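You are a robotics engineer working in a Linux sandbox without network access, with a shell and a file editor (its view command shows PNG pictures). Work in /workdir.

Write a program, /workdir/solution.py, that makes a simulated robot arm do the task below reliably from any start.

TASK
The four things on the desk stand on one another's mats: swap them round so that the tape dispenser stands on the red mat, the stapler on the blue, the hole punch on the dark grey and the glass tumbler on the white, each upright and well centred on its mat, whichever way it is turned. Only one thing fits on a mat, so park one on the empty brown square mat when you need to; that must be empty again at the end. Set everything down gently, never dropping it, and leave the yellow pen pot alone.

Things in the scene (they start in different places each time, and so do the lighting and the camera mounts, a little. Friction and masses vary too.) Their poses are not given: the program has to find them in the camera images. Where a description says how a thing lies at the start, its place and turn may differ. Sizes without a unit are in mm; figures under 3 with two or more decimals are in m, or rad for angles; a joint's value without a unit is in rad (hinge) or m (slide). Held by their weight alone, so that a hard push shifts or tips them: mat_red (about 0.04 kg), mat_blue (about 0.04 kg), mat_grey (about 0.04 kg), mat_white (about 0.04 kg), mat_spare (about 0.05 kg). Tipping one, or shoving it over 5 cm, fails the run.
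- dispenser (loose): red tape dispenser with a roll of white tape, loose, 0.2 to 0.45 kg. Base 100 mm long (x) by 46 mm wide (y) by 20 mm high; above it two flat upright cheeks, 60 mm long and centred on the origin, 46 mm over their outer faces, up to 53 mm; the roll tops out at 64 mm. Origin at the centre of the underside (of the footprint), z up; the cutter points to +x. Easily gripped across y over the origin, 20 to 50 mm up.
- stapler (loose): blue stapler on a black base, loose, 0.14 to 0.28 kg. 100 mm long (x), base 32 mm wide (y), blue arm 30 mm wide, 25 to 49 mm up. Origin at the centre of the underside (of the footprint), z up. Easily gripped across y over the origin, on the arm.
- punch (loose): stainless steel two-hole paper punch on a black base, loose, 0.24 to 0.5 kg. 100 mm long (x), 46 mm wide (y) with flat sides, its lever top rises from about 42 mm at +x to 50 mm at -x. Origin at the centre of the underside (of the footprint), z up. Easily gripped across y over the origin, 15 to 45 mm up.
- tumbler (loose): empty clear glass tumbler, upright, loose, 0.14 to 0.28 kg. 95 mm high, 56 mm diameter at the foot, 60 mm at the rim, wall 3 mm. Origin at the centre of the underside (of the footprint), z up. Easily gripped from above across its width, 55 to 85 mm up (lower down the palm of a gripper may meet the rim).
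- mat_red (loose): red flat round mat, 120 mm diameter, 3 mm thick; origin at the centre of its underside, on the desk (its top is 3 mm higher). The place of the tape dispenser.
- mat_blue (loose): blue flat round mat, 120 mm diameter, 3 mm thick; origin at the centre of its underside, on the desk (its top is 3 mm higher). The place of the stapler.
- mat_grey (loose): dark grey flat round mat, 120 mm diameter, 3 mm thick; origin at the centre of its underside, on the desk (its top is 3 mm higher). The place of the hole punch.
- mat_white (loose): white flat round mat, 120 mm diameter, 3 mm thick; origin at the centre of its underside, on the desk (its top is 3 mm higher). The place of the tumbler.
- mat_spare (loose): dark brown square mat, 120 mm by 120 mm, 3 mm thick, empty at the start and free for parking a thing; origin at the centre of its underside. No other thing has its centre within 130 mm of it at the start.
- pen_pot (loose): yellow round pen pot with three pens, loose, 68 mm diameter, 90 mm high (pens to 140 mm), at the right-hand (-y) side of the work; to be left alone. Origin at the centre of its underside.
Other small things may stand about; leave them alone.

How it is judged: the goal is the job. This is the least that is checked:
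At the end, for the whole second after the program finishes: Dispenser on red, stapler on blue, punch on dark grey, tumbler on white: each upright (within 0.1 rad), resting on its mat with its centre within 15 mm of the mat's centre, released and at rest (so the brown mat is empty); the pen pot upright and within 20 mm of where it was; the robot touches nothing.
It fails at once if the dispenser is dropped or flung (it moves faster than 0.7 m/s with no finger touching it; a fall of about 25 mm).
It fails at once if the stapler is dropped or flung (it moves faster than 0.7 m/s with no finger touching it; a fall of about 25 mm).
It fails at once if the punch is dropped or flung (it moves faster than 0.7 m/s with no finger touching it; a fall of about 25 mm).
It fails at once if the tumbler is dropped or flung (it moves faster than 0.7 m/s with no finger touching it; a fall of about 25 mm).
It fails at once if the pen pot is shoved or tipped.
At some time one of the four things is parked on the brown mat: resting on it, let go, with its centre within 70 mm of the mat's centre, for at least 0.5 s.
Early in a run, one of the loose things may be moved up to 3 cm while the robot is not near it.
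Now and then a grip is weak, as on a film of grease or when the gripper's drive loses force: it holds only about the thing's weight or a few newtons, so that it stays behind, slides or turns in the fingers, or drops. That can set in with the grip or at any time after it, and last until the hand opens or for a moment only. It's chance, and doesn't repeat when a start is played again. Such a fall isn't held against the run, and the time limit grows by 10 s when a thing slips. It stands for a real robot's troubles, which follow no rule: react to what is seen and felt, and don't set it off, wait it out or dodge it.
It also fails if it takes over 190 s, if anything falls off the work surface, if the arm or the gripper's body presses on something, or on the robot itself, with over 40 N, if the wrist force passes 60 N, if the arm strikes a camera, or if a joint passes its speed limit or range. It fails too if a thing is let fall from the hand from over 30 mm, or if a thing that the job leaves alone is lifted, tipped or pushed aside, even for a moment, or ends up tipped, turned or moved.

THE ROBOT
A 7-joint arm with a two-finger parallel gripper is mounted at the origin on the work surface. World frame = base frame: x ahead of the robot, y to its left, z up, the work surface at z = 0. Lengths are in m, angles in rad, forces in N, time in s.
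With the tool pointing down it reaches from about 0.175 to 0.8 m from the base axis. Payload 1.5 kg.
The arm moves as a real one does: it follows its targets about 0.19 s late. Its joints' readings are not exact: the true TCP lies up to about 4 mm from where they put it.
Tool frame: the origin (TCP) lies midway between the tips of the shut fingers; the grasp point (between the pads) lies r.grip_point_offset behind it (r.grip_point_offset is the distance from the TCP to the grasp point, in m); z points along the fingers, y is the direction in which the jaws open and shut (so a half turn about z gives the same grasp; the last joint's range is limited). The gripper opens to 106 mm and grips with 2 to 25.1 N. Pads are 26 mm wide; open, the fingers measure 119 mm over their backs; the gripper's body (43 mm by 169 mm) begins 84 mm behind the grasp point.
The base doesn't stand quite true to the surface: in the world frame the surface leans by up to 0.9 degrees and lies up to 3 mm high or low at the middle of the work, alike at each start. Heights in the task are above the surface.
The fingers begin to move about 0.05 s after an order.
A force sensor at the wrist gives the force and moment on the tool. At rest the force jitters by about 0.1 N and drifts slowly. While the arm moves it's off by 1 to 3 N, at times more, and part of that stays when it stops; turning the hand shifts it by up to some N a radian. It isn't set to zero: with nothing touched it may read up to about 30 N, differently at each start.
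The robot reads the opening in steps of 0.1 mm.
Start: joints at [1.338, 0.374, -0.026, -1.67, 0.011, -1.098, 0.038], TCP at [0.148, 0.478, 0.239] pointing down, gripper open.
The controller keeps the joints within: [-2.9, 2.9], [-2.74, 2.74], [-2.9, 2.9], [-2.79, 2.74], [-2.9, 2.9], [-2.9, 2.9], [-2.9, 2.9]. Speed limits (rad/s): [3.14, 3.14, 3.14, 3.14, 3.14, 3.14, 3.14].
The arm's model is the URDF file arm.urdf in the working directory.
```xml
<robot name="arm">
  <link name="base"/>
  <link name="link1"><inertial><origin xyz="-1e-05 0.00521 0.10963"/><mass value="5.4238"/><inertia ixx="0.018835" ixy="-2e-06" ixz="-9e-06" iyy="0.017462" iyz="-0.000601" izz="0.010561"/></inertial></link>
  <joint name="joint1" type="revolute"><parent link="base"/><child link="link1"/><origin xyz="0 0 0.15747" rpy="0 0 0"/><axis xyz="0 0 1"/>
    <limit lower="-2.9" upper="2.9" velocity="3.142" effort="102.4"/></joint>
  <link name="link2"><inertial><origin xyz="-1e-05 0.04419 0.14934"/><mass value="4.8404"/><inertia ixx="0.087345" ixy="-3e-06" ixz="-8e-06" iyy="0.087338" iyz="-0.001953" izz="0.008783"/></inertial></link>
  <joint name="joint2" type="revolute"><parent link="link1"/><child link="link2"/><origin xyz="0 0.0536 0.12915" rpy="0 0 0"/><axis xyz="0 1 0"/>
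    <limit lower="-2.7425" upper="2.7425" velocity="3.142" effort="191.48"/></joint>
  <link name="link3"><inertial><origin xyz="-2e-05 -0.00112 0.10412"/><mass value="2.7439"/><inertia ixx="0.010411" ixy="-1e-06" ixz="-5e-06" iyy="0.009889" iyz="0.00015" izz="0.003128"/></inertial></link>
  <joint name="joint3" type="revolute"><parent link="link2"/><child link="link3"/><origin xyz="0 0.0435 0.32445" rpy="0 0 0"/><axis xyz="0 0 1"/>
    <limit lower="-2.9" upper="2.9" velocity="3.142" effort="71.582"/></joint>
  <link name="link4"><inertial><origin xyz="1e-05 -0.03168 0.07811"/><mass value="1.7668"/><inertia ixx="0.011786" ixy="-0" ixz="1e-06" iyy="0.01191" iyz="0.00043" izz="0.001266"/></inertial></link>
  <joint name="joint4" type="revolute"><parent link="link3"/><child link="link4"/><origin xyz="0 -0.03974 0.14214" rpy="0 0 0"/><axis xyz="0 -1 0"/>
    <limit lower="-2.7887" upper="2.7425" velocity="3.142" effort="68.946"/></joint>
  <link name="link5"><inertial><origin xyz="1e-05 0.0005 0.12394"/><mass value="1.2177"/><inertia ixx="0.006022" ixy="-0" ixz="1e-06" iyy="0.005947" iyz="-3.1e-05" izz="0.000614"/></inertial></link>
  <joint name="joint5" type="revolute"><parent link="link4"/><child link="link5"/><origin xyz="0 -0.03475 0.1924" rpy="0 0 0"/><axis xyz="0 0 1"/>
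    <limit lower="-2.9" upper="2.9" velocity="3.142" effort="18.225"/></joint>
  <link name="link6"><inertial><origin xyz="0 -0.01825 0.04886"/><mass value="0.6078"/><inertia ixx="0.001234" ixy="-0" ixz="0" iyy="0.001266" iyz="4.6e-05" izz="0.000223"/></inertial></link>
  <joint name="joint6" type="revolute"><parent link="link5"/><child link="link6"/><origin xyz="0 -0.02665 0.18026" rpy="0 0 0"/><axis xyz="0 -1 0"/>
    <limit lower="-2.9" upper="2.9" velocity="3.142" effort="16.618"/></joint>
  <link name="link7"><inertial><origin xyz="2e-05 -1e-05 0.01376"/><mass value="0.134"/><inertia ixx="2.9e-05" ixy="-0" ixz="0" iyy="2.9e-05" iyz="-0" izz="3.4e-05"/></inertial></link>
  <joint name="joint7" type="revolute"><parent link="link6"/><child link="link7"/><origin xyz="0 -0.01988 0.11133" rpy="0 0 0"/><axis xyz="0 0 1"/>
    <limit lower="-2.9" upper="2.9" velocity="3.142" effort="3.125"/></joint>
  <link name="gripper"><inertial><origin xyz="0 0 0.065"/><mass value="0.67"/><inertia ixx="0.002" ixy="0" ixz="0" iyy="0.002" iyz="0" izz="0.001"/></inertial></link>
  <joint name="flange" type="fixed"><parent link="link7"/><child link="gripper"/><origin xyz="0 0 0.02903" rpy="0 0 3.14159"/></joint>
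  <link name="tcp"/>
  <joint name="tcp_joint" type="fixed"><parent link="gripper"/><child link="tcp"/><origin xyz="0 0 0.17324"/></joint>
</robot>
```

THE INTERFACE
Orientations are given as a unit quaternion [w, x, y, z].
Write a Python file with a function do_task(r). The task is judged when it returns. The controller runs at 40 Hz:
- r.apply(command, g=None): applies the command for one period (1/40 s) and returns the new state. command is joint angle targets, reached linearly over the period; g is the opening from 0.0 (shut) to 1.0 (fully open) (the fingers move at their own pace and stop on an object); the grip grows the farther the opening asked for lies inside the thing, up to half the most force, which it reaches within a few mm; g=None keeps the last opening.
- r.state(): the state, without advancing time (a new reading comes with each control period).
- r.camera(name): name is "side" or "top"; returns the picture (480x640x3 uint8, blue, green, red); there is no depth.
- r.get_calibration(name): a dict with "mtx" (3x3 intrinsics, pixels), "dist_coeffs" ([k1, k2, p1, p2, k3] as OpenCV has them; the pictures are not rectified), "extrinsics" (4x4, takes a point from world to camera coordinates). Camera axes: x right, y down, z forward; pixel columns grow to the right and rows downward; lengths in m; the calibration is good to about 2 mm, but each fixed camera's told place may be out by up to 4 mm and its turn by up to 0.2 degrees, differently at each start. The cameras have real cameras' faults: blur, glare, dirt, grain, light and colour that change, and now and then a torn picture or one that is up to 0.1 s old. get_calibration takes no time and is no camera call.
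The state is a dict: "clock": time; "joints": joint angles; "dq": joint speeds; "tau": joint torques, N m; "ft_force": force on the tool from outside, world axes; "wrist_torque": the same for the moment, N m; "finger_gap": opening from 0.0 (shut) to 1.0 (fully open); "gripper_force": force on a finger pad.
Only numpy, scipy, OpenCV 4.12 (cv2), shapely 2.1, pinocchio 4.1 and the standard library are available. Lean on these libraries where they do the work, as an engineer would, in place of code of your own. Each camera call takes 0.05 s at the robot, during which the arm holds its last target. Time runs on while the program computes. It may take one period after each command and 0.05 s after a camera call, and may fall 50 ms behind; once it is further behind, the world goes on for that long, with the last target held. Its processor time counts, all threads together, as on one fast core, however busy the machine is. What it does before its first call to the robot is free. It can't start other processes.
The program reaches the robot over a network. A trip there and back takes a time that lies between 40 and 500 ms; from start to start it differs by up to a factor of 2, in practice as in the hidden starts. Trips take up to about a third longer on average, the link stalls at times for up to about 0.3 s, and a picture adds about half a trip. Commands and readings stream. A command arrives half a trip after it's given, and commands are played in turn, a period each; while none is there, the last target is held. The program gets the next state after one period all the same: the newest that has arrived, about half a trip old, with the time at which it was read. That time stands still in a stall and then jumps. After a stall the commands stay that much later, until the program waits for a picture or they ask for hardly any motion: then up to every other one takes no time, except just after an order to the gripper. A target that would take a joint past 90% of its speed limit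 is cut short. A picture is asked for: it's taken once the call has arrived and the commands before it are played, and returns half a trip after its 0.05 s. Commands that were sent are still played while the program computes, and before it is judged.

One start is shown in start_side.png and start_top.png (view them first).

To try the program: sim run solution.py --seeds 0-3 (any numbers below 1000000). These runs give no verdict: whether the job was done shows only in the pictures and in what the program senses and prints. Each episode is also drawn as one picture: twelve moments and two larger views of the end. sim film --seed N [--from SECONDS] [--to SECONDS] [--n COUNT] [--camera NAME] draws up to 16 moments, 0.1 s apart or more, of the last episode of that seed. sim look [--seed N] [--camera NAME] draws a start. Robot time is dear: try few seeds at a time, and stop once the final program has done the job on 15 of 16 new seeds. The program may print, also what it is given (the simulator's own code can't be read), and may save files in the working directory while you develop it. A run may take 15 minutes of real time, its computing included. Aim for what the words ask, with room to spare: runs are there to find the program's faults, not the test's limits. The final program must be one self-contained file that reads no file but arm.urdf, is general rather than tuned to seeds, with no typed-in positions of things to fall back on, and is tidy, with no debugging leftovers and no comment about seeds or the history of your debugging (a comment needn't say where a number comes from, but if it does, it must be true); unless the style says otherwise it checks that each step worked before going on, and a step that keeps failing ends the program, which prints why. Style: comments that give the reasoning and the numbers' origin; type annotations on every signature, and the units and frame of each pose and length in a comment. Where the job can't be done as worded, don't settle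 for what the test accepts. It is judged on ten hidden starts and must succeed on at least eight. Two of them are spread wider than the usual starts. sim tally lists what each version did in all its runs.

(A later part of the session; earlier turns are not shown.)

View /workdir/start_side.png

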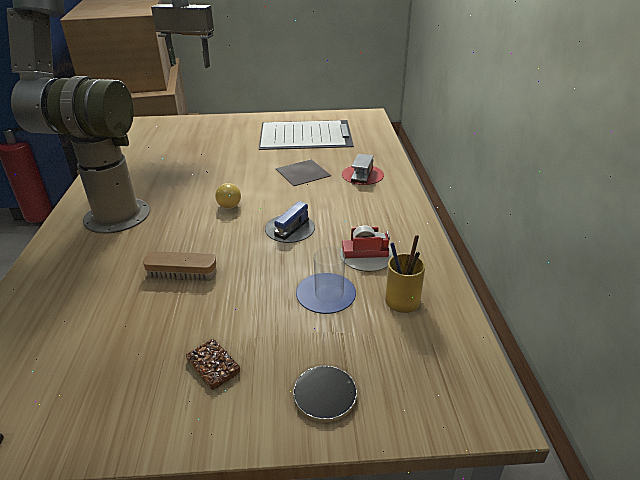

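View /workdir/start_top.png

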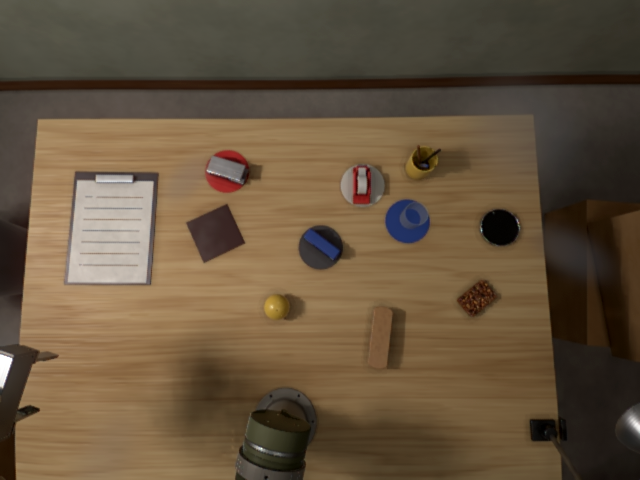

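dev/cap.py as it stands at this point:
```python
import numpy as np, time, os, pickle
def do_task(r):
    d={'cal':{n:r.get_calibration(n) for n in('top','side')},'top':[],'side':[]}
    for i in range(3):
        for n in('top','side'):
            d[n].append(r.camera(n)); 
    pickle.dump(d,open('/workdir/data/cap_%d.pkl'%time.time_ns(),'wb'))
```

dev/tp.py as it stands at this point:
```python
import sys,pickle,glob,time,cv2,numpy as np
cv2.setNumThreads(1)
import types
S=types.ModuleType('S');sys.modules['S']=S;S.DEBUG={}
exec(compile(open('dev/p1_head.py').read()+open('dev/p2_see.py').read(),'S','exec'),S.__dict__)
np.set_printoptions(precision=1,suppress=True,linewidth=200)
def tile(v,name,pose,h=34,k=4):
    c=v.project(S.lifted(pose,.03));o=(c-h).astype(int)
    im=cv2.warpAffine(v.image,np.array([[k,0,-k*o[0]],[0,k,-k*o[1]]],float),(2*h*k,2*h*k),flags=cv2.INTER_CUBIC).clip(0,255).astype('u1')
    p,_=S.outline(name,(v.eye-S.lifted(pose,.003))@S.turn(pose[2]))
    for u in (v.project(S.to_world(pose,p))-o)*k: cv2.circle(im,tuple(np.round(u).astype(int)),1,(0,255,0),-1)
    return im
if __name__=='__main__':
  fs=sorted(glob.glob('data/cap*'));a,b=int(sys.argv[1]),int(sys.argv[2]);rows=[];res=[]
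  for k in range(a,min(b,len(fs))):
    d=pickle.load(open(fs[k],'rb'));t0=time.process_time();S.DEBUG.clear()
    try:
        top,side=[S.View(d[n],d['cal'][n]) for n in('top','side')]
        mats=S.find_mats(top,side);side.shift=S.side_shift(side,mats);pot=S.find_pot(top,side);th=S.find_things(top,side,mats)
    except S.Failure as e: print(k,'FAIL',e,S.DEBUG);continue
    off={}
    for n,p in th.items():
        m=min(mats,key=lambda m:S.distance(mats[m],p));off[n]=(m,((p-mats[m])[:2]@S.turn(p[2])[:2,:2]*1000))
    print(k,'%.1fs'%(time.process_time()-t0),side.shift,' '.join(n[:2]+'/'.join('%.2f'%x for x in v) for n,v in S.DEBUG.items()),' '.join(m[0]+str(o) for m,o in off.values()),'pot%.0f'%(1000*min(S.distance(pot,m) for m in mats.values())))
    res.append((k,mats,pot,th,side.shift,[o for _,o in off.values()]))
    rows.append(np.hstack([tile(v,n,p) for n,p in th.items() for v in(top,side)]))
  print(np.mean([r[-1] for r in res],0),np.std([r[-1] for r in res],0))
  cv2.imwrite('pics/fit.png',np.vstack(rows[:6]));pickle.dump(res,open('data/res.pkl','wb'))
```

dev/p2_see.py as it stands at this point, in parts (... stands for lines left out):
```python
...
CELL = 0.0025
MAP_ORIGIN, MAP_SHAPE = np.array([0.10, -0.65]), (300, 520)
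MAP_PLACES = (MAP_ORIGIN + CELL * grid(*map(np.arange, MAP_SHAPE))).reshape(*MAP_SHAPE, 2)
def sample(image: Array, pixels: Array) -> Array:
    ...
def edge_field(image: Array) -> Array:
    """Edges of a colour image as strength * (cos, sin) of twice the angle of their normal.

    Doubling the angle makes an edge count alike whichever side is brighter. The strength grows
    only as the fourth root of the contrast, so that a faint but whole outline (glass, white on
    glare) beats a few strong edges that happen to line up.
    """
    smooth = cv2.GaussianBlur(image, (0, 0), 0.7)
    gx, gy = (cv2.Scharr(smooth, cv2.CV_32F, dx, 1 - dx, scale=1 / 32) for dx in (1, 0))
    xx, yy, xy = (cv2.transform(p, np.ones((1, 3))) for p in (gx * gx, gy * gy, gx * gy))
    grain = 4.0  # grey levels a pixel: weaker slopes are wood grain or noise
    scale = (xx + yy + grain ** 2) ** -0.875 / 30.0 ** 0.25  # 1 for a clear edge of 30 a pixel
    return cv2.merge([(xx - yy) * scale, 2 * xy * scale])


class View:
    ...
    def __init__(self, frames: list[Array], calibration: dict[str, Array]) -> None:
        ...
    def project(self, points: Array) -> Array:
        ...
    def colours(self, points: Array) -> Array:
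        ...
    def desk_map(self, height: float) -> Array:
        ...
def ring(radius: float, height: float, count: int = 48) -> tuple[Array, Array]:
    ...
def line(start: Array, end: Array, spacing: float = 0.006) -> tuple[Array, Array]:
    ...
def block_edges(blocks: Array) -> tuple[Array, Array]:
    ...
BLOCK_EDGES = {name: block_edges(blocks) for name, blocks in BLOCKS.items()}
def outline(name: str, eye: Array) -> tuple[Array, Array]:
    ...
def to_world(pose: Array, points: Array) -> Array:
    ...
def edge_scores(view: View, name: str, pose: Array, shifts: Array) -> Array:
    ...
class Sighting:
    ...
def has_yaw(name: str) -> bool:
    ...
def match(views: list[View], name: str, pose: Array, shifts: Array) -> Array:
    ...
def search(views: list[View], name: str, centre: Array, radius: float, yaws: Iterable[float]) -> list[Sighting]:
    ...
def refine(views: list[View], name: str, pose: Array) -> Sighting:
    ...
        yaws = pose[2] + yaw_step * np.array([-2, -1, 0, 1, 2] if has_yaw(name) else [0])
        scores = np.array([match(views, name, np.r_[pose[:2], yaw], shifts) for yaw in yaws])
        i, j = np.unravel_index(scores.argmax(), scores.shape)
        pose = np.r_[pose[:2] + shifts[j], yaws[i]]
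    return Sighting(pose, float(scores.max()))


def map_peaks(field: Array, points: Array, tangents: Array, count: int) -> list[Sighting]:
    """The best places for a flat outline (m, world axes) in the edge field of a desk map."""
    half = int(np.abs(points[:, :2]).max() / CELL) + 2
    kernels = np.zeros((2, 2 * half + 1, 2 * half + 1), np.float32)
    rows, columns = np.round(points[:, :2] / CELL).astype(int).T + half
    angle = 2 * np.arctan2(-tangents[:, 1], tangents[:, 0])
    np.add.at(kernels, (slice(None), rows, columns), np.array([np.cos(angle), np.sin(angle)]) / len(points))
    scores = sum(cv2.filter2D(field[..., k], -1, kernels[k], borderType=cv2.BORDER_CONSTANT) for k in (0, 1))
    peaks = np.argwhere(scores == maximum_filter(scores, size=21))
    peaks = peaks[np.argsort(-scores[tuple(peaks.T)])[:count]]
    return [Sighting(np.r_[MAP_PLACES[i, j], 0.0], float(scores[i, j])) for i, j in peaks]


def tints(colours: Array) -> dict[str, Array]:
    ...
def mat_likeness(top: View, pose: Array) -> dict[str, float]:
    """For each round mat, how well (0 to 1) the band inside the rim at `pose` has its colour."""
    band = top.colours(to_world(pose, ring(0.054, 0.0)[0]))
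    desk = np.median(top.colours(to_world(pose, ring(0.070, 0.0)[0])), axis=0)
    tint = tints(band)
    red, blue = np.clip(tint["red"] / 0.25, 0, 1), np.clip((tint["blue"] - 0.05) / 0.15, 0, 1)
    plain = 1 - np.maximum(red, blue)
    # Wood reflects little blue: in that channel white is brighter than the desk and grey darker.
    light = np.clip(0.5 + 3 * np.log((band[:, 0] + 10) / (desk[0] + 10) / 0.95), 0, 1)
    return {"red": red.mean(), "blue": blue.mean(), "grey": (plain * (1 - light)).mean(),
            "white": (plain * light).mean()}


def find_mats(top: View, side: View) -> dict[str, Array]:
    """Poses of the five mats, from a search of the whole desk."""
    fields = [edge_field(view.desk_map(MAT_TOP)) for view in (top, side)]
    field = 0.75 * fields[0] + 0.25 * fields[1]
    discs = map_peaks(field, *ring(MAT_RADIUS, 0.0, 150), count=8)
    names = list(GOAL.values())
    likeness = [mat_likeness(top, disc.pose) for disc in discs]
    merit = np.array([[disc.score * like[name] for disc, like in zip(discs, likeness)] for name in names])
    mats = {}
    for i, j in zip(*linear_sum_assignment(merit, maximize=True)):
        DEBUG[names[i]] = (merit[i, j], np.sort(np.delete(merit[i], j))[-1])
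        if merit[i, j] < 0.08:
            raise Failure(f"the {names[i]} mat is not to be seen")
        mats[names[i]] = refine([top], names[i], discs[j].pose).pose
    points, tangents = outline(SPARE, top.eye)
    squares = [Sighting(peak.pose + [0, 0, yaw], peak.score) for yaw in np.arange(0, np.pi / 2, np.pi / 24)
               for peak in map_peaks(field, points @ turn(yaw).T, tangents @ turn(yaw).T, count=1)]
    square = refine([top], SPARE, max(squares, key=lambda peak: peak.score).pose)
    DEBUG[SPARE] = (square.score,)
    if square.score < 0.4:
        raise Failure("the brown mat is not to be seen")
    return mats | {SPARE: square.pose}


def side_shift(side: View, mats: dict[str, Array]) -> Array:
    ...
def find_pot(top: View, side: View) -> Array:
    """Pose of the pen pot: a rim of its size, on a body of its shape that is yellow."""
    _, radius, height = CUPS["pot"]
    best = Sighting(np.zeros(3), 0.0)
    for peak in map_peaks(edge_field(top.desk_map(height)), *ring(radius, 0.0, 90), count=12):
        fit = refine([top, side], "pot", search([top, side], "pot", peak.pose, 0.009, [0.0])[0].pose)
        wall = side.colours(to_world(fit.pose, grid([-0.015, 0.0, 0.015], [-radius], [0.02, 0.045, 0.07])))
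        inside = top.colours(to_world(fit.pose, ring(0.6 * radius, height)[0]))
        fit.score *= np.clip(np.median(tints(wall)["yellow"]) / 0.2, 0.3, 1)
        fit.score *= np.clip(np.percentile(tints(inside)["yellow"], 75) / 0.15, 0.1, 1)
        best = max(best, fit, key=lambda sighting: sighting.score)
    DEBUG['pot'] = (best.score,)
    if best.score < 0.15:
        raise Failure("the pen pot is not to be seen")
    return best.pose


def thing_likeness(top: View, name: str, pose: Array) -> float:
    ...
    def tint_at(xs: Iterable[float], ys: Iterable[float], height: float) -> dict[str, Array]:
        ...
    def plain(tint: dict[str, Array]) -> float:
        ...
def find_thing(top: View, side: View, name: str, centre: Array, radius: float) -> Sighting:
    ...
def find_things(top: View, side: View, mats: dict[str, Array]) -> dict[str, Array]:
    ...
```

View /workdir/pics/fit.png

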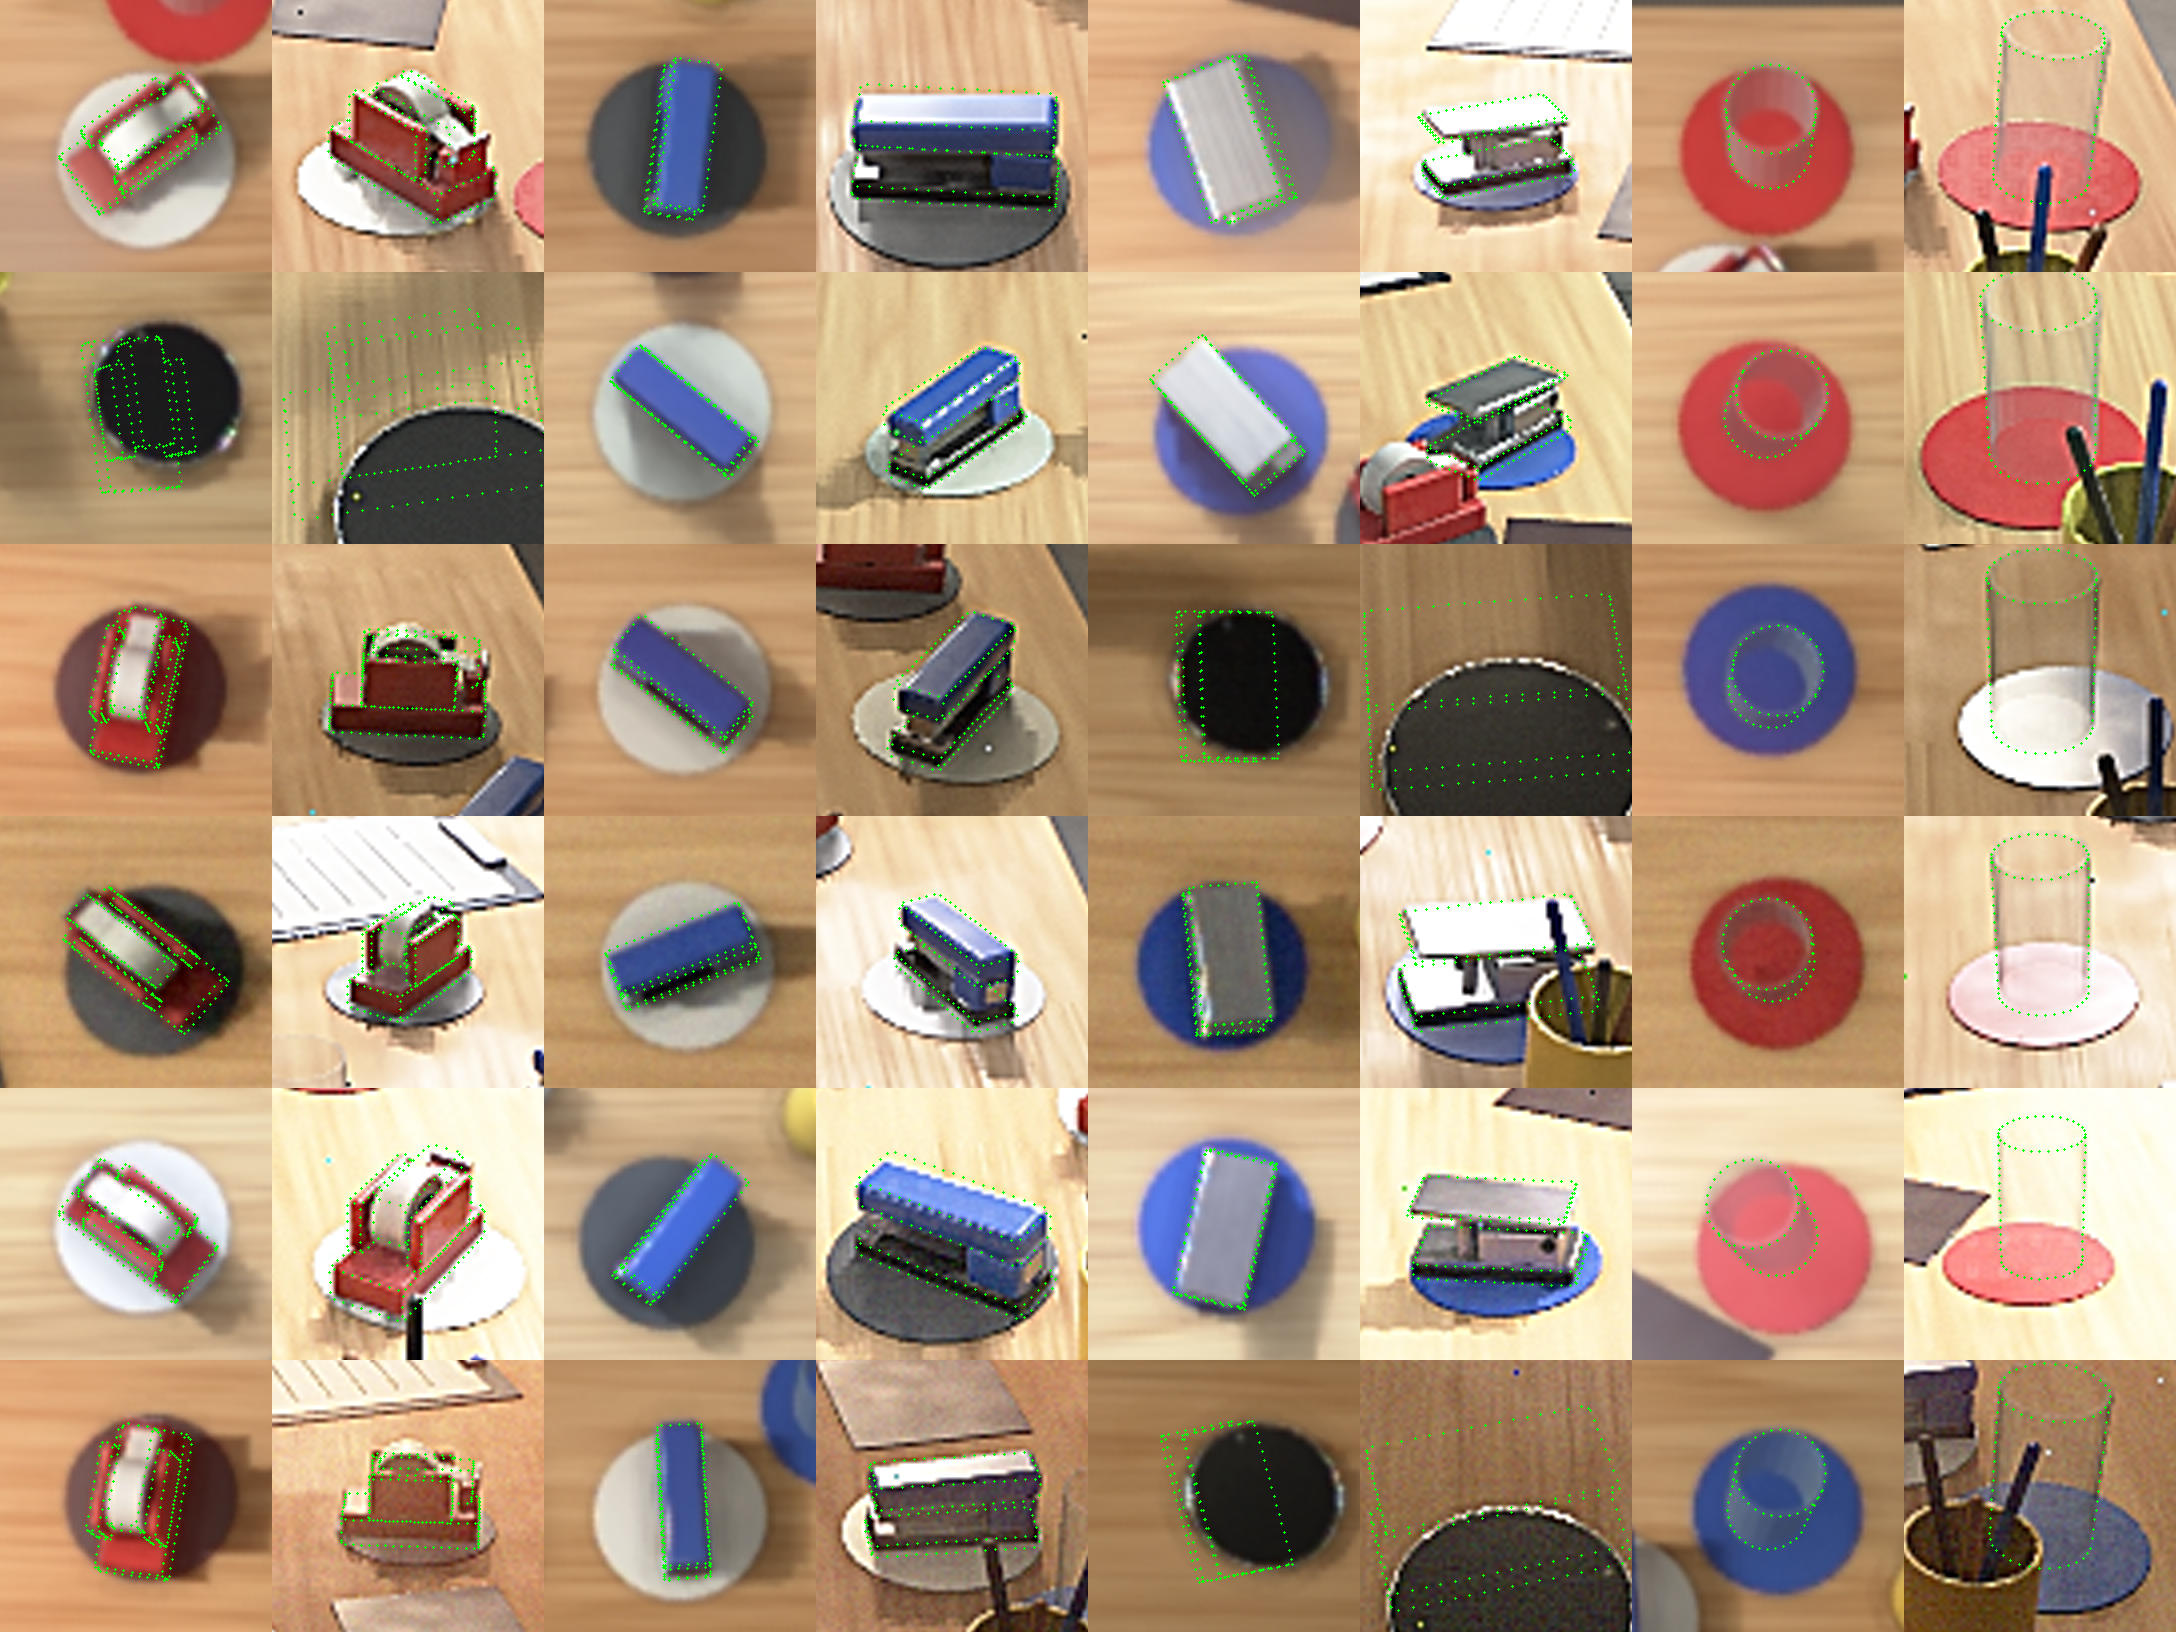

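```bash
cd /workdir; python3 - <<'E'
import sys;sys.path.insert(0,'dev')
from tp import *
res=pickle.load(open('data/res.pkl','rb'));fs=sorted(glob.glob('data/cap*'))
np.set_printoptions(precision=2)
for k,mats,pot,th,sh,_ in res:
    d=pickle.load(open(fs[k],'rb'));top=S.View(d['top'],d['cal']['top'])
    m=top.desk_map(0)[80:250,120:400].reshape(-1,3);w=np.median(m,0)
    o=[]
    for n in 'red','blue','grey','white':
        o.append(np.median(top.colours(S.to_world(mats[n],S.ring(.053,0)[0])),0).astype(int))
    print(k,w.astype(int),w/w[1],*o)
E
```

```text
0 [124 163 205] [0.76 1.   1.26] [ 59  63 192] [148 124 121] [73 72 70] [193 203 215]
1 [134 175 210] [0.77 1.   1.2 ] [ 67  67 189] [193 114 105] [ 78 105 125] [196 197 189]
2 [116 158 208] [0.73 1.   1.32] [ 47  52 109] [134  71  70] [ 57  82 106] [168 182 190]
3 [100 146 185] [0.68 1.   1.27] [ 42  47 153] [98 55 37] [69 74 79] [173 184 188]
4 [169 204 229] [0.83 1.   1.12] [112 106 227] [185 102  83] [99 89 81] [246 239 235]
5 [104 146 189] [0.72 1.   1.3 ] [ 52  58 119] [127  74  54] [ 61  85 110] [170 181 189]
6 [112 147 186] [0.76 1.   1.26] [ 45  47 120] [126  66  49] [50 50 64] [153 141 145]
7 [105 149 194] [0.7 1.  1.3] [ 45  49 162] [174  97  79] [55 59 81] [175 177 183]
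8 [189 238 255] [0.8  1.   1.07] [ 97 101 228] [246 162 131] [166 164 162] [247 252 255]
9 [ 80 113 150] [0.71 1.   1.33] [ 32  34 135] [64 34 30] [45 68 88] [ 90  98 147]
10 [127 169 212] [0.75 1.   1.25] [ 77  74 167] [184  99  69] [62 66 80] [224 225 228]
11 [225 253 255] [0.89 1.   1.01] [136 131 216] [251 190 159] [158 151 183] [216 227 230]
12 [131 173 217] [0.76 1.   1.25] [ 61  63 180] [211 118  89] [107 107 113] [233 238 240]
13 [112 150 186] [0.75 1.   1.24] [ 80  83 168] [154  87  61] [68 68 67] [196 202 209]
14 [127 166 201] [0.76 1.   1.21] [ 94  95 209] [195 125 109] [84 82 80] [187 193 199]
15 [121 164 198] [0.74 1.   1.21] [ 61  65 186] [159 108  91] [99 99 97] [202 211 219]
16 [120 169 209] [0.71 1.   1.24] [ 64  69 201] [206 128 109] [92 93 95] [192 203 222]
17 [135 181 222] [0.75 1.   1.23] [ 68  70 208] [168  95  69] [ 67  69 100] [189 182 177]
18 [181 235 255] [0.77 1.   1.08] [103 107 252] [238 140  98] [115 110 144] [255 255 255]
19 [104 142 182] [0.73 1.   1.28] [ 50  53 143] [136  71  52] [59 55 53] [193 201 208]
20 [144 178 204] [0.81 1.   1.15] [ 64  59 162] [164  88  63] [123 109  97] [166 161 178]
21 [123 164 208] [0.75 1.   1.27] [ 82  85 162] [157  91  66] [87 87 86] [182 194 203]
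22 [122 158 192] [0.77 1.   1.22] [ 44  45 121] [169  89  58] [77 77 81] [166 159 161]
23 [110 159 199] [0.69 1.   1.25] [101 110 211] [173 102  99] [ 76  83 105] [162 171 176]
```

```bash
cd /workdir; python3 - <<'E'
import re
s=open('dev/p2_see.py').read()
s=s.replace('''    return cv2.merge([(xx - yy) * scale, 2 * xy * scale])''','''    field = cv2.merge([(xx - yy) * scale, 2 * xy * scale])
    # Taking off the neighbourhood's mean narrows the edges and mutes the wood's grain.
    return 2 * (field - 0.7 * cv2.GaussianBlur(field, (0, 0), 2.0))''')
s=s.replace('''np.clip(tint["red"] / 0.25, 0, 1), np.clip((tint["blue"] - 0.05) / 0.15, 0, 1)''','''np.clip((tint["red"] - 0.1) / 0.3, 0, 1), np.clip((tint["blue"] - 0.05) / 0.15, 0, 1)''')
s=s.replace('''    discs = map_peaks(field, *ring(MAT_RADIUS, 0.0, 150), count=8)
''','''    # A smaller round thing can lie along half of a mat's rim, but fits a smaller ring better.
    rims = map_scores(field, *ring(MAT_RADIUS, 0.0, 150))
    smaller = np.max([map_scores(field, *ring(radius, 0.0, 150)) for radius in (0.049, 0.053)], axis=0)
    discs = map_peaks(rims * (rims > maximum_filter(smaller, size=9)), count=8)
''')
s=s.replace('''def map_peaks(field: Array, points: Array, tangents: Array, count: int) -> list[Sighting]:
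    """The best places for a flat outline (m, world axes) in the edge field of a desk map."""''','''def map_scores(field: Array, points: Array, tangents: Array) -> Array:
    """Edge score of a flat outline (m, world axes) at each cell of a desk map's edge field."""''')
s=s.replace('''    scores = sum(cv2.filter2D(field[..., k], -1, kernels[k], borderType=cv2.BORDER_CONSTANT) for k in (0, 1))
''','''    return sum(cv2.filter2D(field[..., k], -1, kernels[k], borderType=cv2.BORDER_CONSTANT) for k in (0, 1))


def map_peaks(scores: Array, count: int) -> list[Sighting]:
    """The `count` highest peaks of a map of scores."""
''')
s=s.replace("map_peaks(field, points @ turn(yaw).T, tangents @ turn(yaw).T, count=1)","map_peaks(map_scores(field, points @ turn(yaw).T, tangents @ turn(yaw).T), count=1)")
s=s.replace("map_peaks(edge_field(top.desk_map(height)), *ring(radius, 0.0, 90), count=12)","map_peaks(map_scores(edge_field(top.desk_map(height)), *ring(radius, 0.0, 90)), count=12)")
s=s.replace('''    DEBUG['pot'] = (best.score,)''','''    DEBUG['pot'] = (best.score,sorted(ALL)[-2])''').replace("        best = max(best, fit,","        ALL.append(fit.score)\n        best = max(best, fit,").replace("    best = Sighting(np.zeros(3), 0.0)","    best = Sighting(np.zeros(3), 0.0); ALL=[]")
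open('dev/p2_see.py','w').write(s)
E
sed -i 's/range(3)/range(3)/' dev/cap.py; sim run dev/cap.py --seeds 24-63 | grep -c ran; OMP_NUM_THREADS=1 python3 dev/tp.py 0 64
```

```text
40
0 1.0s [-1.8  0.7] re0.86/0.08 bl0.25/0.10 gr0.61/0.37 wh0.62/0.29 br1.18 po0.74/0.22 di0.54/0.06 st0.71/0.11 pu0.69/0.53 tu0.70/0.32 w[0.2 9. ] g[4.  0.1] b[ 3.2 -0.1] r[ 1.5 -2. ] pot138
1 0.9s [2.9 2.1] re0.72/0.15 bl0.47/0.06 gr0.56/0.28 wh0.55/0.24 br1.24 po0.64/0.02 di0.65/0.02 st0.86/0.47 pu0.90/0.42 tu0.61/0.30 g[5.3 3.3] w[4.  0.7] b[7.4 0.2] r[ 5.5 -1. ] pot165
2 0.9s [-0.2  0.4] re0.68/0.60 bl1.00/0.06 gr0.09/0.17 wh0.63/0.26 br1.21 po0.33/0.04 di0.68/0.02 st0.70/0.24 pu0.36/0.14 tu0.62/0.21 r[-2.9 -1. ] w[0.3 2.1] g[23.5 -9.9] b[-12.   -0.5] pot210
3 0.9s [-0.1 -0.4] re0.92/0.09 bl0.72/0.05 gr0.65/0.40 wh0.60/0.29 br1.21 po0.55/0.05 di0.66/0.01 st0.71/0.19 pu0.69/0.16 tu0.56/0.38 g[ 4.3 -2.4] w[ 0.3 -0.7] b[2.  0.3] r[1.5 2.5] pot134
4 0.9s [-0.5 -0.5] re0.88/0.03 bl0.99/0.21 gr0.59/0.44 wh0.63/0.19 br1.18 po0.50/0.20 di0.62/0.02 st0.78/0.38 pu0.94/0.52 tu0.54/0.48 w[-0.4  6.1] g[10.2 -0.7] b[-1.8 -0.9] r[10.  6.] pot146
5 0.9s [-0.4  0.9] re0.69/0.53 bl0.83/0.08 gr0.29/0.27 wh0.69/0.13 br1.20 po0.35/0.10 di0.66/0.17 st0.78/0.24 pu0.90/0.38 tu0.62/0.34 g[-5.1  0.9] w[-5.3  3.4] r[ 2.8 -6.2] b[1.5 6.5] pot130
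6 0.9s [ 1.8 -0.5] re0.73/0.21 bl0.89/0.07 gr0.67/0.36 wh0.54/0.20 br1.18 po0.49/0.13 di0.60/0.07 st0.65/0.36 pu0.72/0.14 tu0.57/0.36 g[-3.1 -0.5] w[-7.3  1.6] r[ 2.1 -0.8] b[5. 7.] pot205
7 0.9s [-1.1 -0.7] re0.70/0.15 bl0.90/0.10 gr0.69/0.34 wh0.64/0.22 br1.18 po0.68/0.03 di0.81/0.19 st0.71/0.26 pu0.81/0.26 tu0.53/0.25 g[ 0.7 -4.9] w[-1.3  2.9] r[0.7 2.4] b[0.5 6. ] pot164
8 0.9s [-3.5 -0.2] re0.60/0.06 bl0.84/0.08 gr0.60/0.41 wh0.58/0.20 br1.25 po0.22/0.06 di0.71/0.19 st0.38/0.32 pu0.95/0.44 tu0.62/0.34 w[ 1.6 -1.3] g[5.2 9.2] r[0.8 1.4] b[-4.5 -1.5] pot237
9 0.9s [-0.1  0.7] re0.91/0.26 bl0.61/0.06 gr0.60/0.20 wh0.36/0.21 br1.17 po0.70/0.01 di0.51/0.07 st0.78/0.43 pu0.85/0.35 tu0.62/0.33 w[0.7 0.9] g[-3.9 -3.7] b[-0.4 -0.3] r[1.5 3. ] pot125
10 0.9s [-1.4 -1.3] re0.62/0.19 bl0.89/0.08 gr0.70/0.38 wh0.58/0.20 br1.25 po0.70/0.08 di0.56/0.13 st0.78/0.30 pu0.76/0.21 tu0.51/0.31 g[4.2 5.2] w[ 4.3 -2. ] r[-3.5 -0.6] b[-1.  6.] pot250
11 0.9s [ 2.1 -1.2] re0.72/0.05 bl0.75/0.07 gr0.64/0.50 wh0.63/0.21 br1.24 po0.60/0.07 di0.48/0.07 st0.72/0.24 pu1.02/0.38 tu0.44/0.32 g[-1.   1.2] w[-2.1 -3.8] r[3.4 3.3] b[-5.5  1. ] pot158
12 1.0s [-1.2  0.4] re0.58/0.10 bl1.01/0.07 gr0.68/0.37 wh0.86/0.20 br1.22 po0.68/0.33 di0.61/0.00 st0.95/0.25 pu0.90/0.66 tu0.59/0.36 g[0.2 6.4] w[2.  3.8] r[ 3.2 -3.7] b[-4.5  5.5] pot191
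13 1.0s [-2.9  1.3] re0.51/0.05 bl0.85/0.09 gr0.67/0.38 wh0.48/0.21 br1.15 po0.65/0.26 di0.69/0.13 st0.56/0.39 pu0.86/0.26 tu0.45/0.38 w[0.  4.6] g[-2.  9.] r[1.3 4.4] b[ 7.  -3.5] pot184
14 1.0s [0.5 1.9] re0.46/0.09 bl0.86/0.10 gr0.69/0.41 wh0.68/0.17 br1.21 po0.62/0.31 di0.60/0.05 st0.77/0.24 pu0.96/0.31 tu0.62/0.37 w[-4.2 -3.4] g[-2.1 -0.8] r[9.8 0.2] b[ 5.5 -1.5] pot130
15 1.0s [0.2 1.5] re0.87/0.03 bl0.71/0.09 gr0.67/0.44 wh0.66/0.24 br1.19 po0.69/0.02 di0.52/0.03 st0.64/0.14 pu0.93/0.42 tu0.58/0.12 w[-1.1  1.8] g[-7.6 -4.9] b[0.2 2.1] r[-4.5 -4.5] pot193
16 1.0s [1.8 0.6] re0.84/0.07 bl0.65/0.13 gr0.74/0.42 wh0.61/0.20 br1.19 po0.63/0.25 di0.60/0.01 st0.62/0.17 pu0.79/0.25 tu0.65/0.26 w[ 1.7 -0.6] g[-2.8 -0.9] b[10.   0.4] r[-1.5 -6. ] pot140
17 1.0s [1.2 1.5] re0.78/0.15 bl0.74/0.05 gr0.68/0.34 wh0.60/0.24 br1.22 po0.38/0.28 di0.64/0.03 st0.79/0.17 pu0.63/0.22 tu0.74/0.32 g[ 0. -0.] w[4.7 2.7] b[7.  4.8] r[ 3. -5.] pot176
18 1.0s [-0.9 -1.4] re0.90/0.10 bl0.67/0.06 gr0.79/0.44 wh0.82/0.15 br1.26 po0.56/0.21 di0.64/0.00 st0.79/0.20 pu0.85/0.26 tu0.56/0.37 g[ 5.4 -3.7] w[ 0.7 -1.7] b[-4.4  2.2] r[-3.5  4.5] pot281
19 1.0s [-1.6  0.8] re0.60/0.10 bl0.85/0.09 gr0.68/0.34 wh0.55/0.17 br1.14 po0.40/0.19 di0.56/0.13 st0.70/0.25 pu0.72/0.58 tu0.60/0.33 w[ 5.5 -1.4] g[-3.2 -3.1] r[-2.8 -1.5] b[6.5 3. ] pot147
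20 1.0s [-0.1  1. ] re0.97/0.07 bl0.72/0.28 gr0.48/0.43 wh0.71/0.24 br1.27 po0.71/0.26 di0.79/0.00 st0.61/0.39 pu0.80/0.31 tu0.68/0.30 w[ 2.3 -3.3] g[ 2.2 -0.5] b[5.3 3.5] r[ 1. -6.] pot129
21 1.0s [-1.7  2.7] re0.60/0.10 bl0.77/0.08 gr0.70/0.30 wh0.46/0.21 br1.24 po0.28/0.23 di0.64/0.13 st0.85/0.22 pu0.70/0.44 tu0.68/0.22 w[4.  0.3] g[-2.7  3.6] r[ 3.2 -0.2] b[7.5 3.5] pot204
22 1.0s [-0.6 -0.3] re0.77/0.21 bl0.98/0.08 gr0.71/0.35 wh0.53/0.21 br1.18 po0.60/0.03 di0.52/0.16 st0.72/0.27 pu0.83/0.17 tu0.69/0.32 g[-5.7 -2.3] w[ 2.9 -3. ] r[ 1.8 -0.8] b[ 9.5 -2. ] pot145
23 1.0s [-2.3  1.8] re0.62/0.20 bl0.52/0.06 gr0.56/0.38 wh0.65/0.22 br1.18 po0.64/0.04 di0.41/0.15 st0.73/0.49 pu0.99/0.32 tu0.63/0.38 g[-24.5  -3.6] w[0.2 4.9] b[ 0.8 -1.3] r[11.   2.5] pot219
24 1.0s [0.4 0.7] re0.80/0.12 bl0.72/0.10 gr0.81/0.45 wh0.54/0.27 br1.19 po0.72/0.10 di0.64/0.01 st0.56/0.17 pu0.95/0.24 tu0.58/0.33 w[-4.4  5.1] g[-2.5 -3.1] b[-1.2 -2.3] r[-1.5 -1. ] pot314
25 1.0s [1.3 3.9] re0.54/0.05 bl0.76/0.08 gr0.66/0.33 wh0.39/0.25 br1.17 po0.62/0.18 di0.58/0.16 st0.56/0.26 pu0.79/0.48 tu0.55/0.34 w[ 3. -5.] g[ 3.2 -1.7] r[ 6.2 -1.7] b[-9.  0.] pot153
26 1.0s [1.6 1.5] re0.64/0.08 bl0.88/0.14 gr0.52/0.40 wh0.17/0.11 br1.22 po0.71/0.25 di0.60/0.21 st0.33/0.05 pu0.84/0.48 tu0.31/0.52 g[7. 1.] b[ 0.1 36.5] r[1.8 5.4] w[ 17. -34.] pot267
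27 1.0s [ 2.1 -1.2] re0.73/0.13 bl0.92/0.07 gr0.73/0.31 wh0.42/0.21 br1.22 po0.41/0.16 di0.53/0.17 st0.52/0.33 pu0.72/0.34 tu0.58/0.35 w[-6.3  0.8] g[-2.5 -4.4] r[ 3.  -5.7] b[7.  9.5] pot125
28 1.0s [0.4 0.5] re0.71/0.08 bl0.93/0.08 gr0.69/0.38 wh0.47/0.24 br1.17 po0.26/0.09 di0.61/0.08 st0.55/0.28 pu0.91/0.13 tu0.59/0.35 w[ 0.7 -4.1] g[ 3.9 -3.8] r[ 0.8 -3.4] b[-6.5  3. ] pot272
29 1.0s [1.  1.6] re0.60/0.08 bl0.91/0.08 gr0.65/0.31 wh0.59/0.18 br1.14 po0.28/0.03 di0.61/0.15 st0.69/0.24 pu0.83/0.41 tu0.60/0.26 w[0.5 5.5] g[5.1 2.3] r[7.3 3. ] b[-2.5  3.5] pot134
30 1.0s [ 1.6 -0.1] re0.90/0.14 bl0.81/0.08 gr0.62/0.42 wh0.85/0.22 br1.19 po0.51/0.27 di0.41/0.01 st0.73/0.09 pu0.97/0.19 tu0.65/0.33 g[-12.6  -1.8] w[-1.7 -6. ] b[ 0.2 -1.5] r[-3.  -3.5] pot227
31 1.0s [-4.4  1.6] re0.72/0.10 bl0.67/0.09 gr0.70/0.29 wh0.53/0.22 br1.24 po0.57/0.28 di0.72/0.04 st0.72/0.50 pu0.88/0.44 tu0.49/0.37 w[-5.   0.1] g[-1.6 -3.8] b[-2.6  1.6] r[-2. -5.] pot279
32 1.0s [ 0.7 -0.7] re0.79/0.08 bl0.99/0.04 gr0.81/0.41 wh0.54/0.23 br1.29 po0.75/0.15 di0.40/0.17 st0.74/0.27 pu0.87/0.42 tu0.65/0.40 w[-18.7  -3.5] g[ 0.4 -3.2] r[ 3.8 -2. ] b[-1.5 -0.5] pot234
33 1.0s [1.  0.8] re0.84/0.07 bl0.64/0.11 gr0.81/0.37 wh0.61/0.25 br1.15 po0.42/0.13 di0.47/0.01 st0.58/0.19 pu0.73/0.40 tu0.55/0.31 w[-17.5   4.3] g[-0.9  6.4] b[ 6.  -4.6] r[-3.   0.5] pot181
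34 1.0s [0.7 1.2] re0.61/0.18 bl0.67/0.05 gr0.53/0.35 wh0.43/0.21 br1.10 po0.68/0.01 di0.61/0.06 st0.62/0.11 pu0.89/0.44 tu0.47/0.41 g[1.2 3.7] w[-3.2 -7.4] r[ 0.1 -3. ] b[-5.5 -6. ] pot158
35 1.0s [-0.7  2.6] re0.53/0.09 bl0.83/0.08 gr0.53/0.30 wh0.53/0.19 br1.19 po0.56/0.02 di0.50/0.13 st0.57/0.23 pu0.61/0.33 tu0.59/0.31 w[-1.2 -6.3] g[-3.5 -9.3] r[-4.5  0.1] b[  6.5 -12. ] pot131
36 1.0s [-0.1  0.2] re0.94/0.09 bl0.70/0.10 gr0.81/0.36 wh0.55/0.20 br1.13 po0.70/0.24 di0.50/0.02 st0.52/0.23 pu0.83/0.24 tu0.62/0.27 w[-2.8  1.1] g[-4.5 -0.7] b[-2.3  4.9] r[-2.  2.] pot165
37 1.0s [-1.8  0.4] re0.68/0.29 bl0.98/0.07 gr0.71/0.22 wh0.78/0.22 br1.29 po0.69/0.05 di0.75/0.20 st0.65/0.22 pu0.85/0.29 tu0.61/0.30 g[4.1 7.3] w[-5.4 -0.4] r[-2.1 -0.2] b[-0.5  7. ] pot211
38 1.0s [-1.1  0.2] re0.94/0.15 bl0.86/0.06 gr0.75/0.38 wh0.53/0.21 br1.17 po0.63/0.24 di0.54/0.02 st0.23/0.48 pu0.84/0.19 tu0.58/0.36 g[-2.1 -2.3] w[ 4.  16.9] b[-1.9  3.4] r[-9.  7.] pot263
39 FAIL the pen pot is not to be seen {'red': (np.float32(0.6118201), np.float32(0.021242201)), 'blue': (np.float32(0.8205474), np.float32(0.06020914)), 'grey': (np.float32(0.41237417), np.float32(0.36028218)), 'white': (np.float32(0.6105294), np.float32(0.23018464)), 'brown': (1.1582529723679476,), 'pot': (np.float32(0.13351229), np.float32(0.09413207))}
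40 1.0s [ 3.5 -2.1] re0.77/0.13 bl0.70/0.10 gr0.71/0.34 wh0.61/0.15 br1.28 po0.70/0.30 di0.59/0.00 st0.69/0.09 pu0.61/0.48 tu0.61/0.22 w[-0.2  0.5] g[-0.  1.] b[1.8 1. ] r[ 9.  -8.5] pot144
41 1.0s [-0.3 -0.9] re0.63/0.20 bl0.99/0.03 gr0.60/0.28 wh0.61/0.18 br1.17 po0.67/0.26 di0.50/0.09 st0.79/0.32 pu0.86/0.51 tu0.48/0.29 g[3.3 4.8] w[7.8 1.2] r[-4.8 -1.4] b[-2.5 -0.5] pot148
42 1.0s [1.8 0.7] re0.80/0.07 bl0.65/0.10 gr0.75/0.36 wh0.55/0.18 br1.19 po0.68/0.22 di0.71/0.03 st0.72/0.28 pu0.82/0.26 tu0.69/0.36 w[ 0.1 -5.5] g[3.  6.3] b[1.6 1.2] r[-6.5 -3. ] pot130
43 1.0s [2.5 2. ] re0.48/0.14 bl0.85/0.06 gr0.67/0.41 wh0.61/0.21 br1.24 po0.54/0.21 di0.62/0.19 st0.78/0.21 pu0.81/0.21 tu0.54/0.42 g[-2.   9.3] w[ 4.8 -1.8] r[ 3.  -3.5] b[11. -6.] pot158
44 1.0s [-0.4  2.1] re0.35/0.11 bl0.91/0.06 gr0.74/0.48 wh0.70/0.25 br1.22 po0.53/0.16 di0.52/0.15 st0.79/0.31 pu0.61/0.41 tu0.55/0.31 g[-5.   0.3] w[-2.7  6.6] r[-0.2 -2.1] b[9.  8.5] pot170
45 1.0s [-2.9 -0.7] re0.88/0.09 bl0.70/0.12 gr0.80/0.37 wh0.46/0.21 br1.27 po0.60/0.03 di0.57/0.01 st0.70/0.21 pu0.81/0.27 tu0.60/0.34 w[-2.7 -4.7] g[ 5.  -3.6] b[ 6.5 -1.3] r[-3.  -0.5] pot223
46 1.0s [ 0.9 -1.9] re0.76/0.28 bl0.68/0.05 gr0.48/0.28 wh0.66/0.21 br1.16 po0.19/0.13 di0.59/0.08 st0.73/0.34 pu0.76/0.33 tu0.63/0.32 g[-5.5  3.2] w[1.7 4.4] b[-2.5  4. ] r[4.5 2.5] pot288
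47 1.0s [-1.7  2.5] re0.75/0.23 bl0.52/0.06 gr0.59/0.19 wh0.61/0.19 br1.16 po0.55/0.20 di0.64/0.02 st0.74/0.35 pu0.76/0.38 tu0.53/0.35 g[-4.5 -2.2] w[-4.7 -1.5] b[10.2  2.2] r[ 0.5 -6. ] pot216
48 1.0s [-2.3 -1.7] re0.73/0.10 bl0.53/0.05 gr0.64/0.35 wh0.63/0.18 br1.19 po0.73/0.30 di0.64/0.01 st0.72/0.32 pu0.88/0.34 tu0.64/0.34 w[-6.1  0. ] g[-0.1 -1.6] b[ 9.7 -0.6] r[ -5.5 -11. ] pot249
49 1.0s [ 1.1 -1.1] re0.72/0.07 bl0.85/0.09 gr0.75/0.39 wh0.70/0.19 br1.17 po0.54/0.16 di0.68/0.15 st0.74/0.31 pu0.78/0.34 tu0.55/0.36 w[5.4 0.7] g[-1.1  6.6] r[7.2 0.9] b[  0. -11.] pot140
50 1.0s [0.4 1.4] re0.92/0.17 bl0.49/0.08 gr0.62/0.30 wh0.62/0.21 br1.09 po0.68/0.13 di0.58/0.02 st0.69/0.18 pu0.84/0.19 tu0.54/0.37 g[-4.6 -2.2] w[0.3 4.3] b[-3.3  2.5] r[ -1.  -15.5] pot168
51 1.0s [-1.6  0.4] re0.74/0.20 bl0.92/0.02 gr0.62/0.35 wh0.76/0.21 br1.22 po0.48/0.21 di0.70/0.11 st0.70/0.28 pu0.86/0.34 tu0.51/0.37 g[-0.3 -4. ] w[3.1 6.7] r[ 1.3 -0.8] b[-8.5 -6. ] pot184
52 1.0s [ 1.7 -1.1] re0.85/0.07 bl0.57/0.09 gr0.77/0.35 wh0.51/0.21 br1.18 po0.73/0.31 di0.61/0.02 st0.63/0.05 pu0.64/0.38 tu0.69/0.42 w[-2.3  2.7] g[-3.9  2.2] b[1.2 1.6] r[-6.5  5.5] pot164
53 1.0s [ 1.4 -1.6] re0.26/0.22 bl0.85/0.06 gr0.56/0.35 wh0.88/0.16 br1.18 po0.59/0.27 di0.57/0.05 st0.67/0.30 pu0.89/0.16 tu0.61/0.30 g[-2.3  6. ] w[-2.2  3.9] r[6.2 2.6] b[ 5.  -5.5] pot219
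54 1.0s [-0.2  0. ] re0.50/0.18 bl1.01/0.10 gr0.76/0.39 wh0.83/0.23 br1.30 po0.58/0.11 di0.67/0.05 st0.77/0.25 pu0.69/0.38 tu0.65/0.30 g[-3.5  3.2] w[2.3 2.5] r[ 3.4 -2.9] b[-10.5  -5. ] pot130
55 1.0s [ 2.2 -0.5] re0.55/0.13 bl0.84/0.08 gr0.55/0.37 wh0.88/0.20 br1.15 po0.57/0.22 di0.59/0.15 st0.77/0.26 pu0.92/0.25 tu0.57/0.31 g[-6.5 -4.3] w[2.5 5.1] r[-0.1  0.7] b[ -2.5 -13.5] pot176
56 0.9s [-1.5  0.1] re0.73/0.16 bl0.91/0.10 gr0.81/0.35 wh0.59/0.22 br1.31 po0.28/0.25 di0.66/0.17 st0.82/0.14 pu0.96/0.48 tu0.48/0.32 w[2.4 3.3] g[-1.   0.4] r[-1.7  5.1] b[10.   8.5] pot249
57 1.0s [-0.2  0.9] re0.57/0.03 bl0.84/0.08 gr0.78/0.44 wh0.56/0.22 br1.13 po0.71/0.18 di0.49/0.13 st0.59/0.26 pu0.64/0.22 tu0.54/0.33 w[0.2 5.1] g[-3.6  6.1] r[-0.9  8.3] b[ 0.5 -8. ] pot289
58 1.0s [-0.4  0.6] re0.57/0.07 bl0.99/0.09 gr0.67/0.44 wh0.57/0.23 br1.22 po0.26/0.09 di0.64/0.17 st0.56/0.28 pu0.80/0.41 tu0.48/0.30 w[-2.6  3.1] g[ 3.5 -5.2] r[2.4 1.9] b[-1.   3.5] pot124
59 1.0s [ 0.3 -1.7] re0.62/0.10 bl0.82/0.09 gr0.66/0.41 wh0.71/0.16 br1.16 po0.33/0.22 di0.64/0.17 st0.82/0.20 pu0.85/0.40 tu0.49/0.31 w[-4.   0.6] g[-6.8 -1.3] r[ 2.3 -7.1] b[-10.    3.5] pot172
60 1.0s [-1.7 -1.2] re0.57/0.07 bl0.79/0.07 gr0.61/0.40 wh0.71/0.19 br1.13 po0.52/0.25 di0.64/0.08 st0.61/0.24 pu0.87/0.30 tu0.56/0.36 g[7.2 3. ] w[-3.8 -3.4] r[ 0.9 -6.4] b[ 4.  -6.5] pot237
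61 1.0s [2.  1.1] re0.79/0.11 bl0.69/0.12 gr0.73/0.36 wh0.54/0.16 br1.23 po0.57/0.02 di0.62/0.01 st0.71/0.34 pu1.01/0.18 tu0.50/0.39 w[ 1.  -3.4] g[-8.6  3.1] b[-1.6  5.8] r[-8. -7.] pot251
62 1.0s [0.  0.9] re0.61/0.08 bl0.95/0.10 gr0.62/0.39 wh0.54/0.15 br1.12 po0.74/0.15 di0.65/0.06 st0.63/0.20 pu0.94/0.22 tu0.53/0.33 g[ 3.8 -2.8] w[-0.6 -8.7] r[ 8. -1.] b[-0.5 -2.5] pot142
63 1.0s [ 0.3 -2.5] re0.60/0.09 bl0.77/0.09 gr0.69/0.33 wh0.62/0.18 br1.25 po0.76/0.17 di0.58/0.09 st0.74/0.31 pu0.67/0.47 tu0.68/0.30 w[-1.5 -0.3] g[0.1 0.7] r[2.4 2.5] b[ 2.5 -4.5] pot143
[[-1.5  0.5]
 [-0.2  1.1]
 [ 2.3  0.1]
 [ 0.2 -1.5]] [[5.7 3.8]
 [3.8 6.4]
 [4.6 3.3]
 [6.2 7.1]]
```

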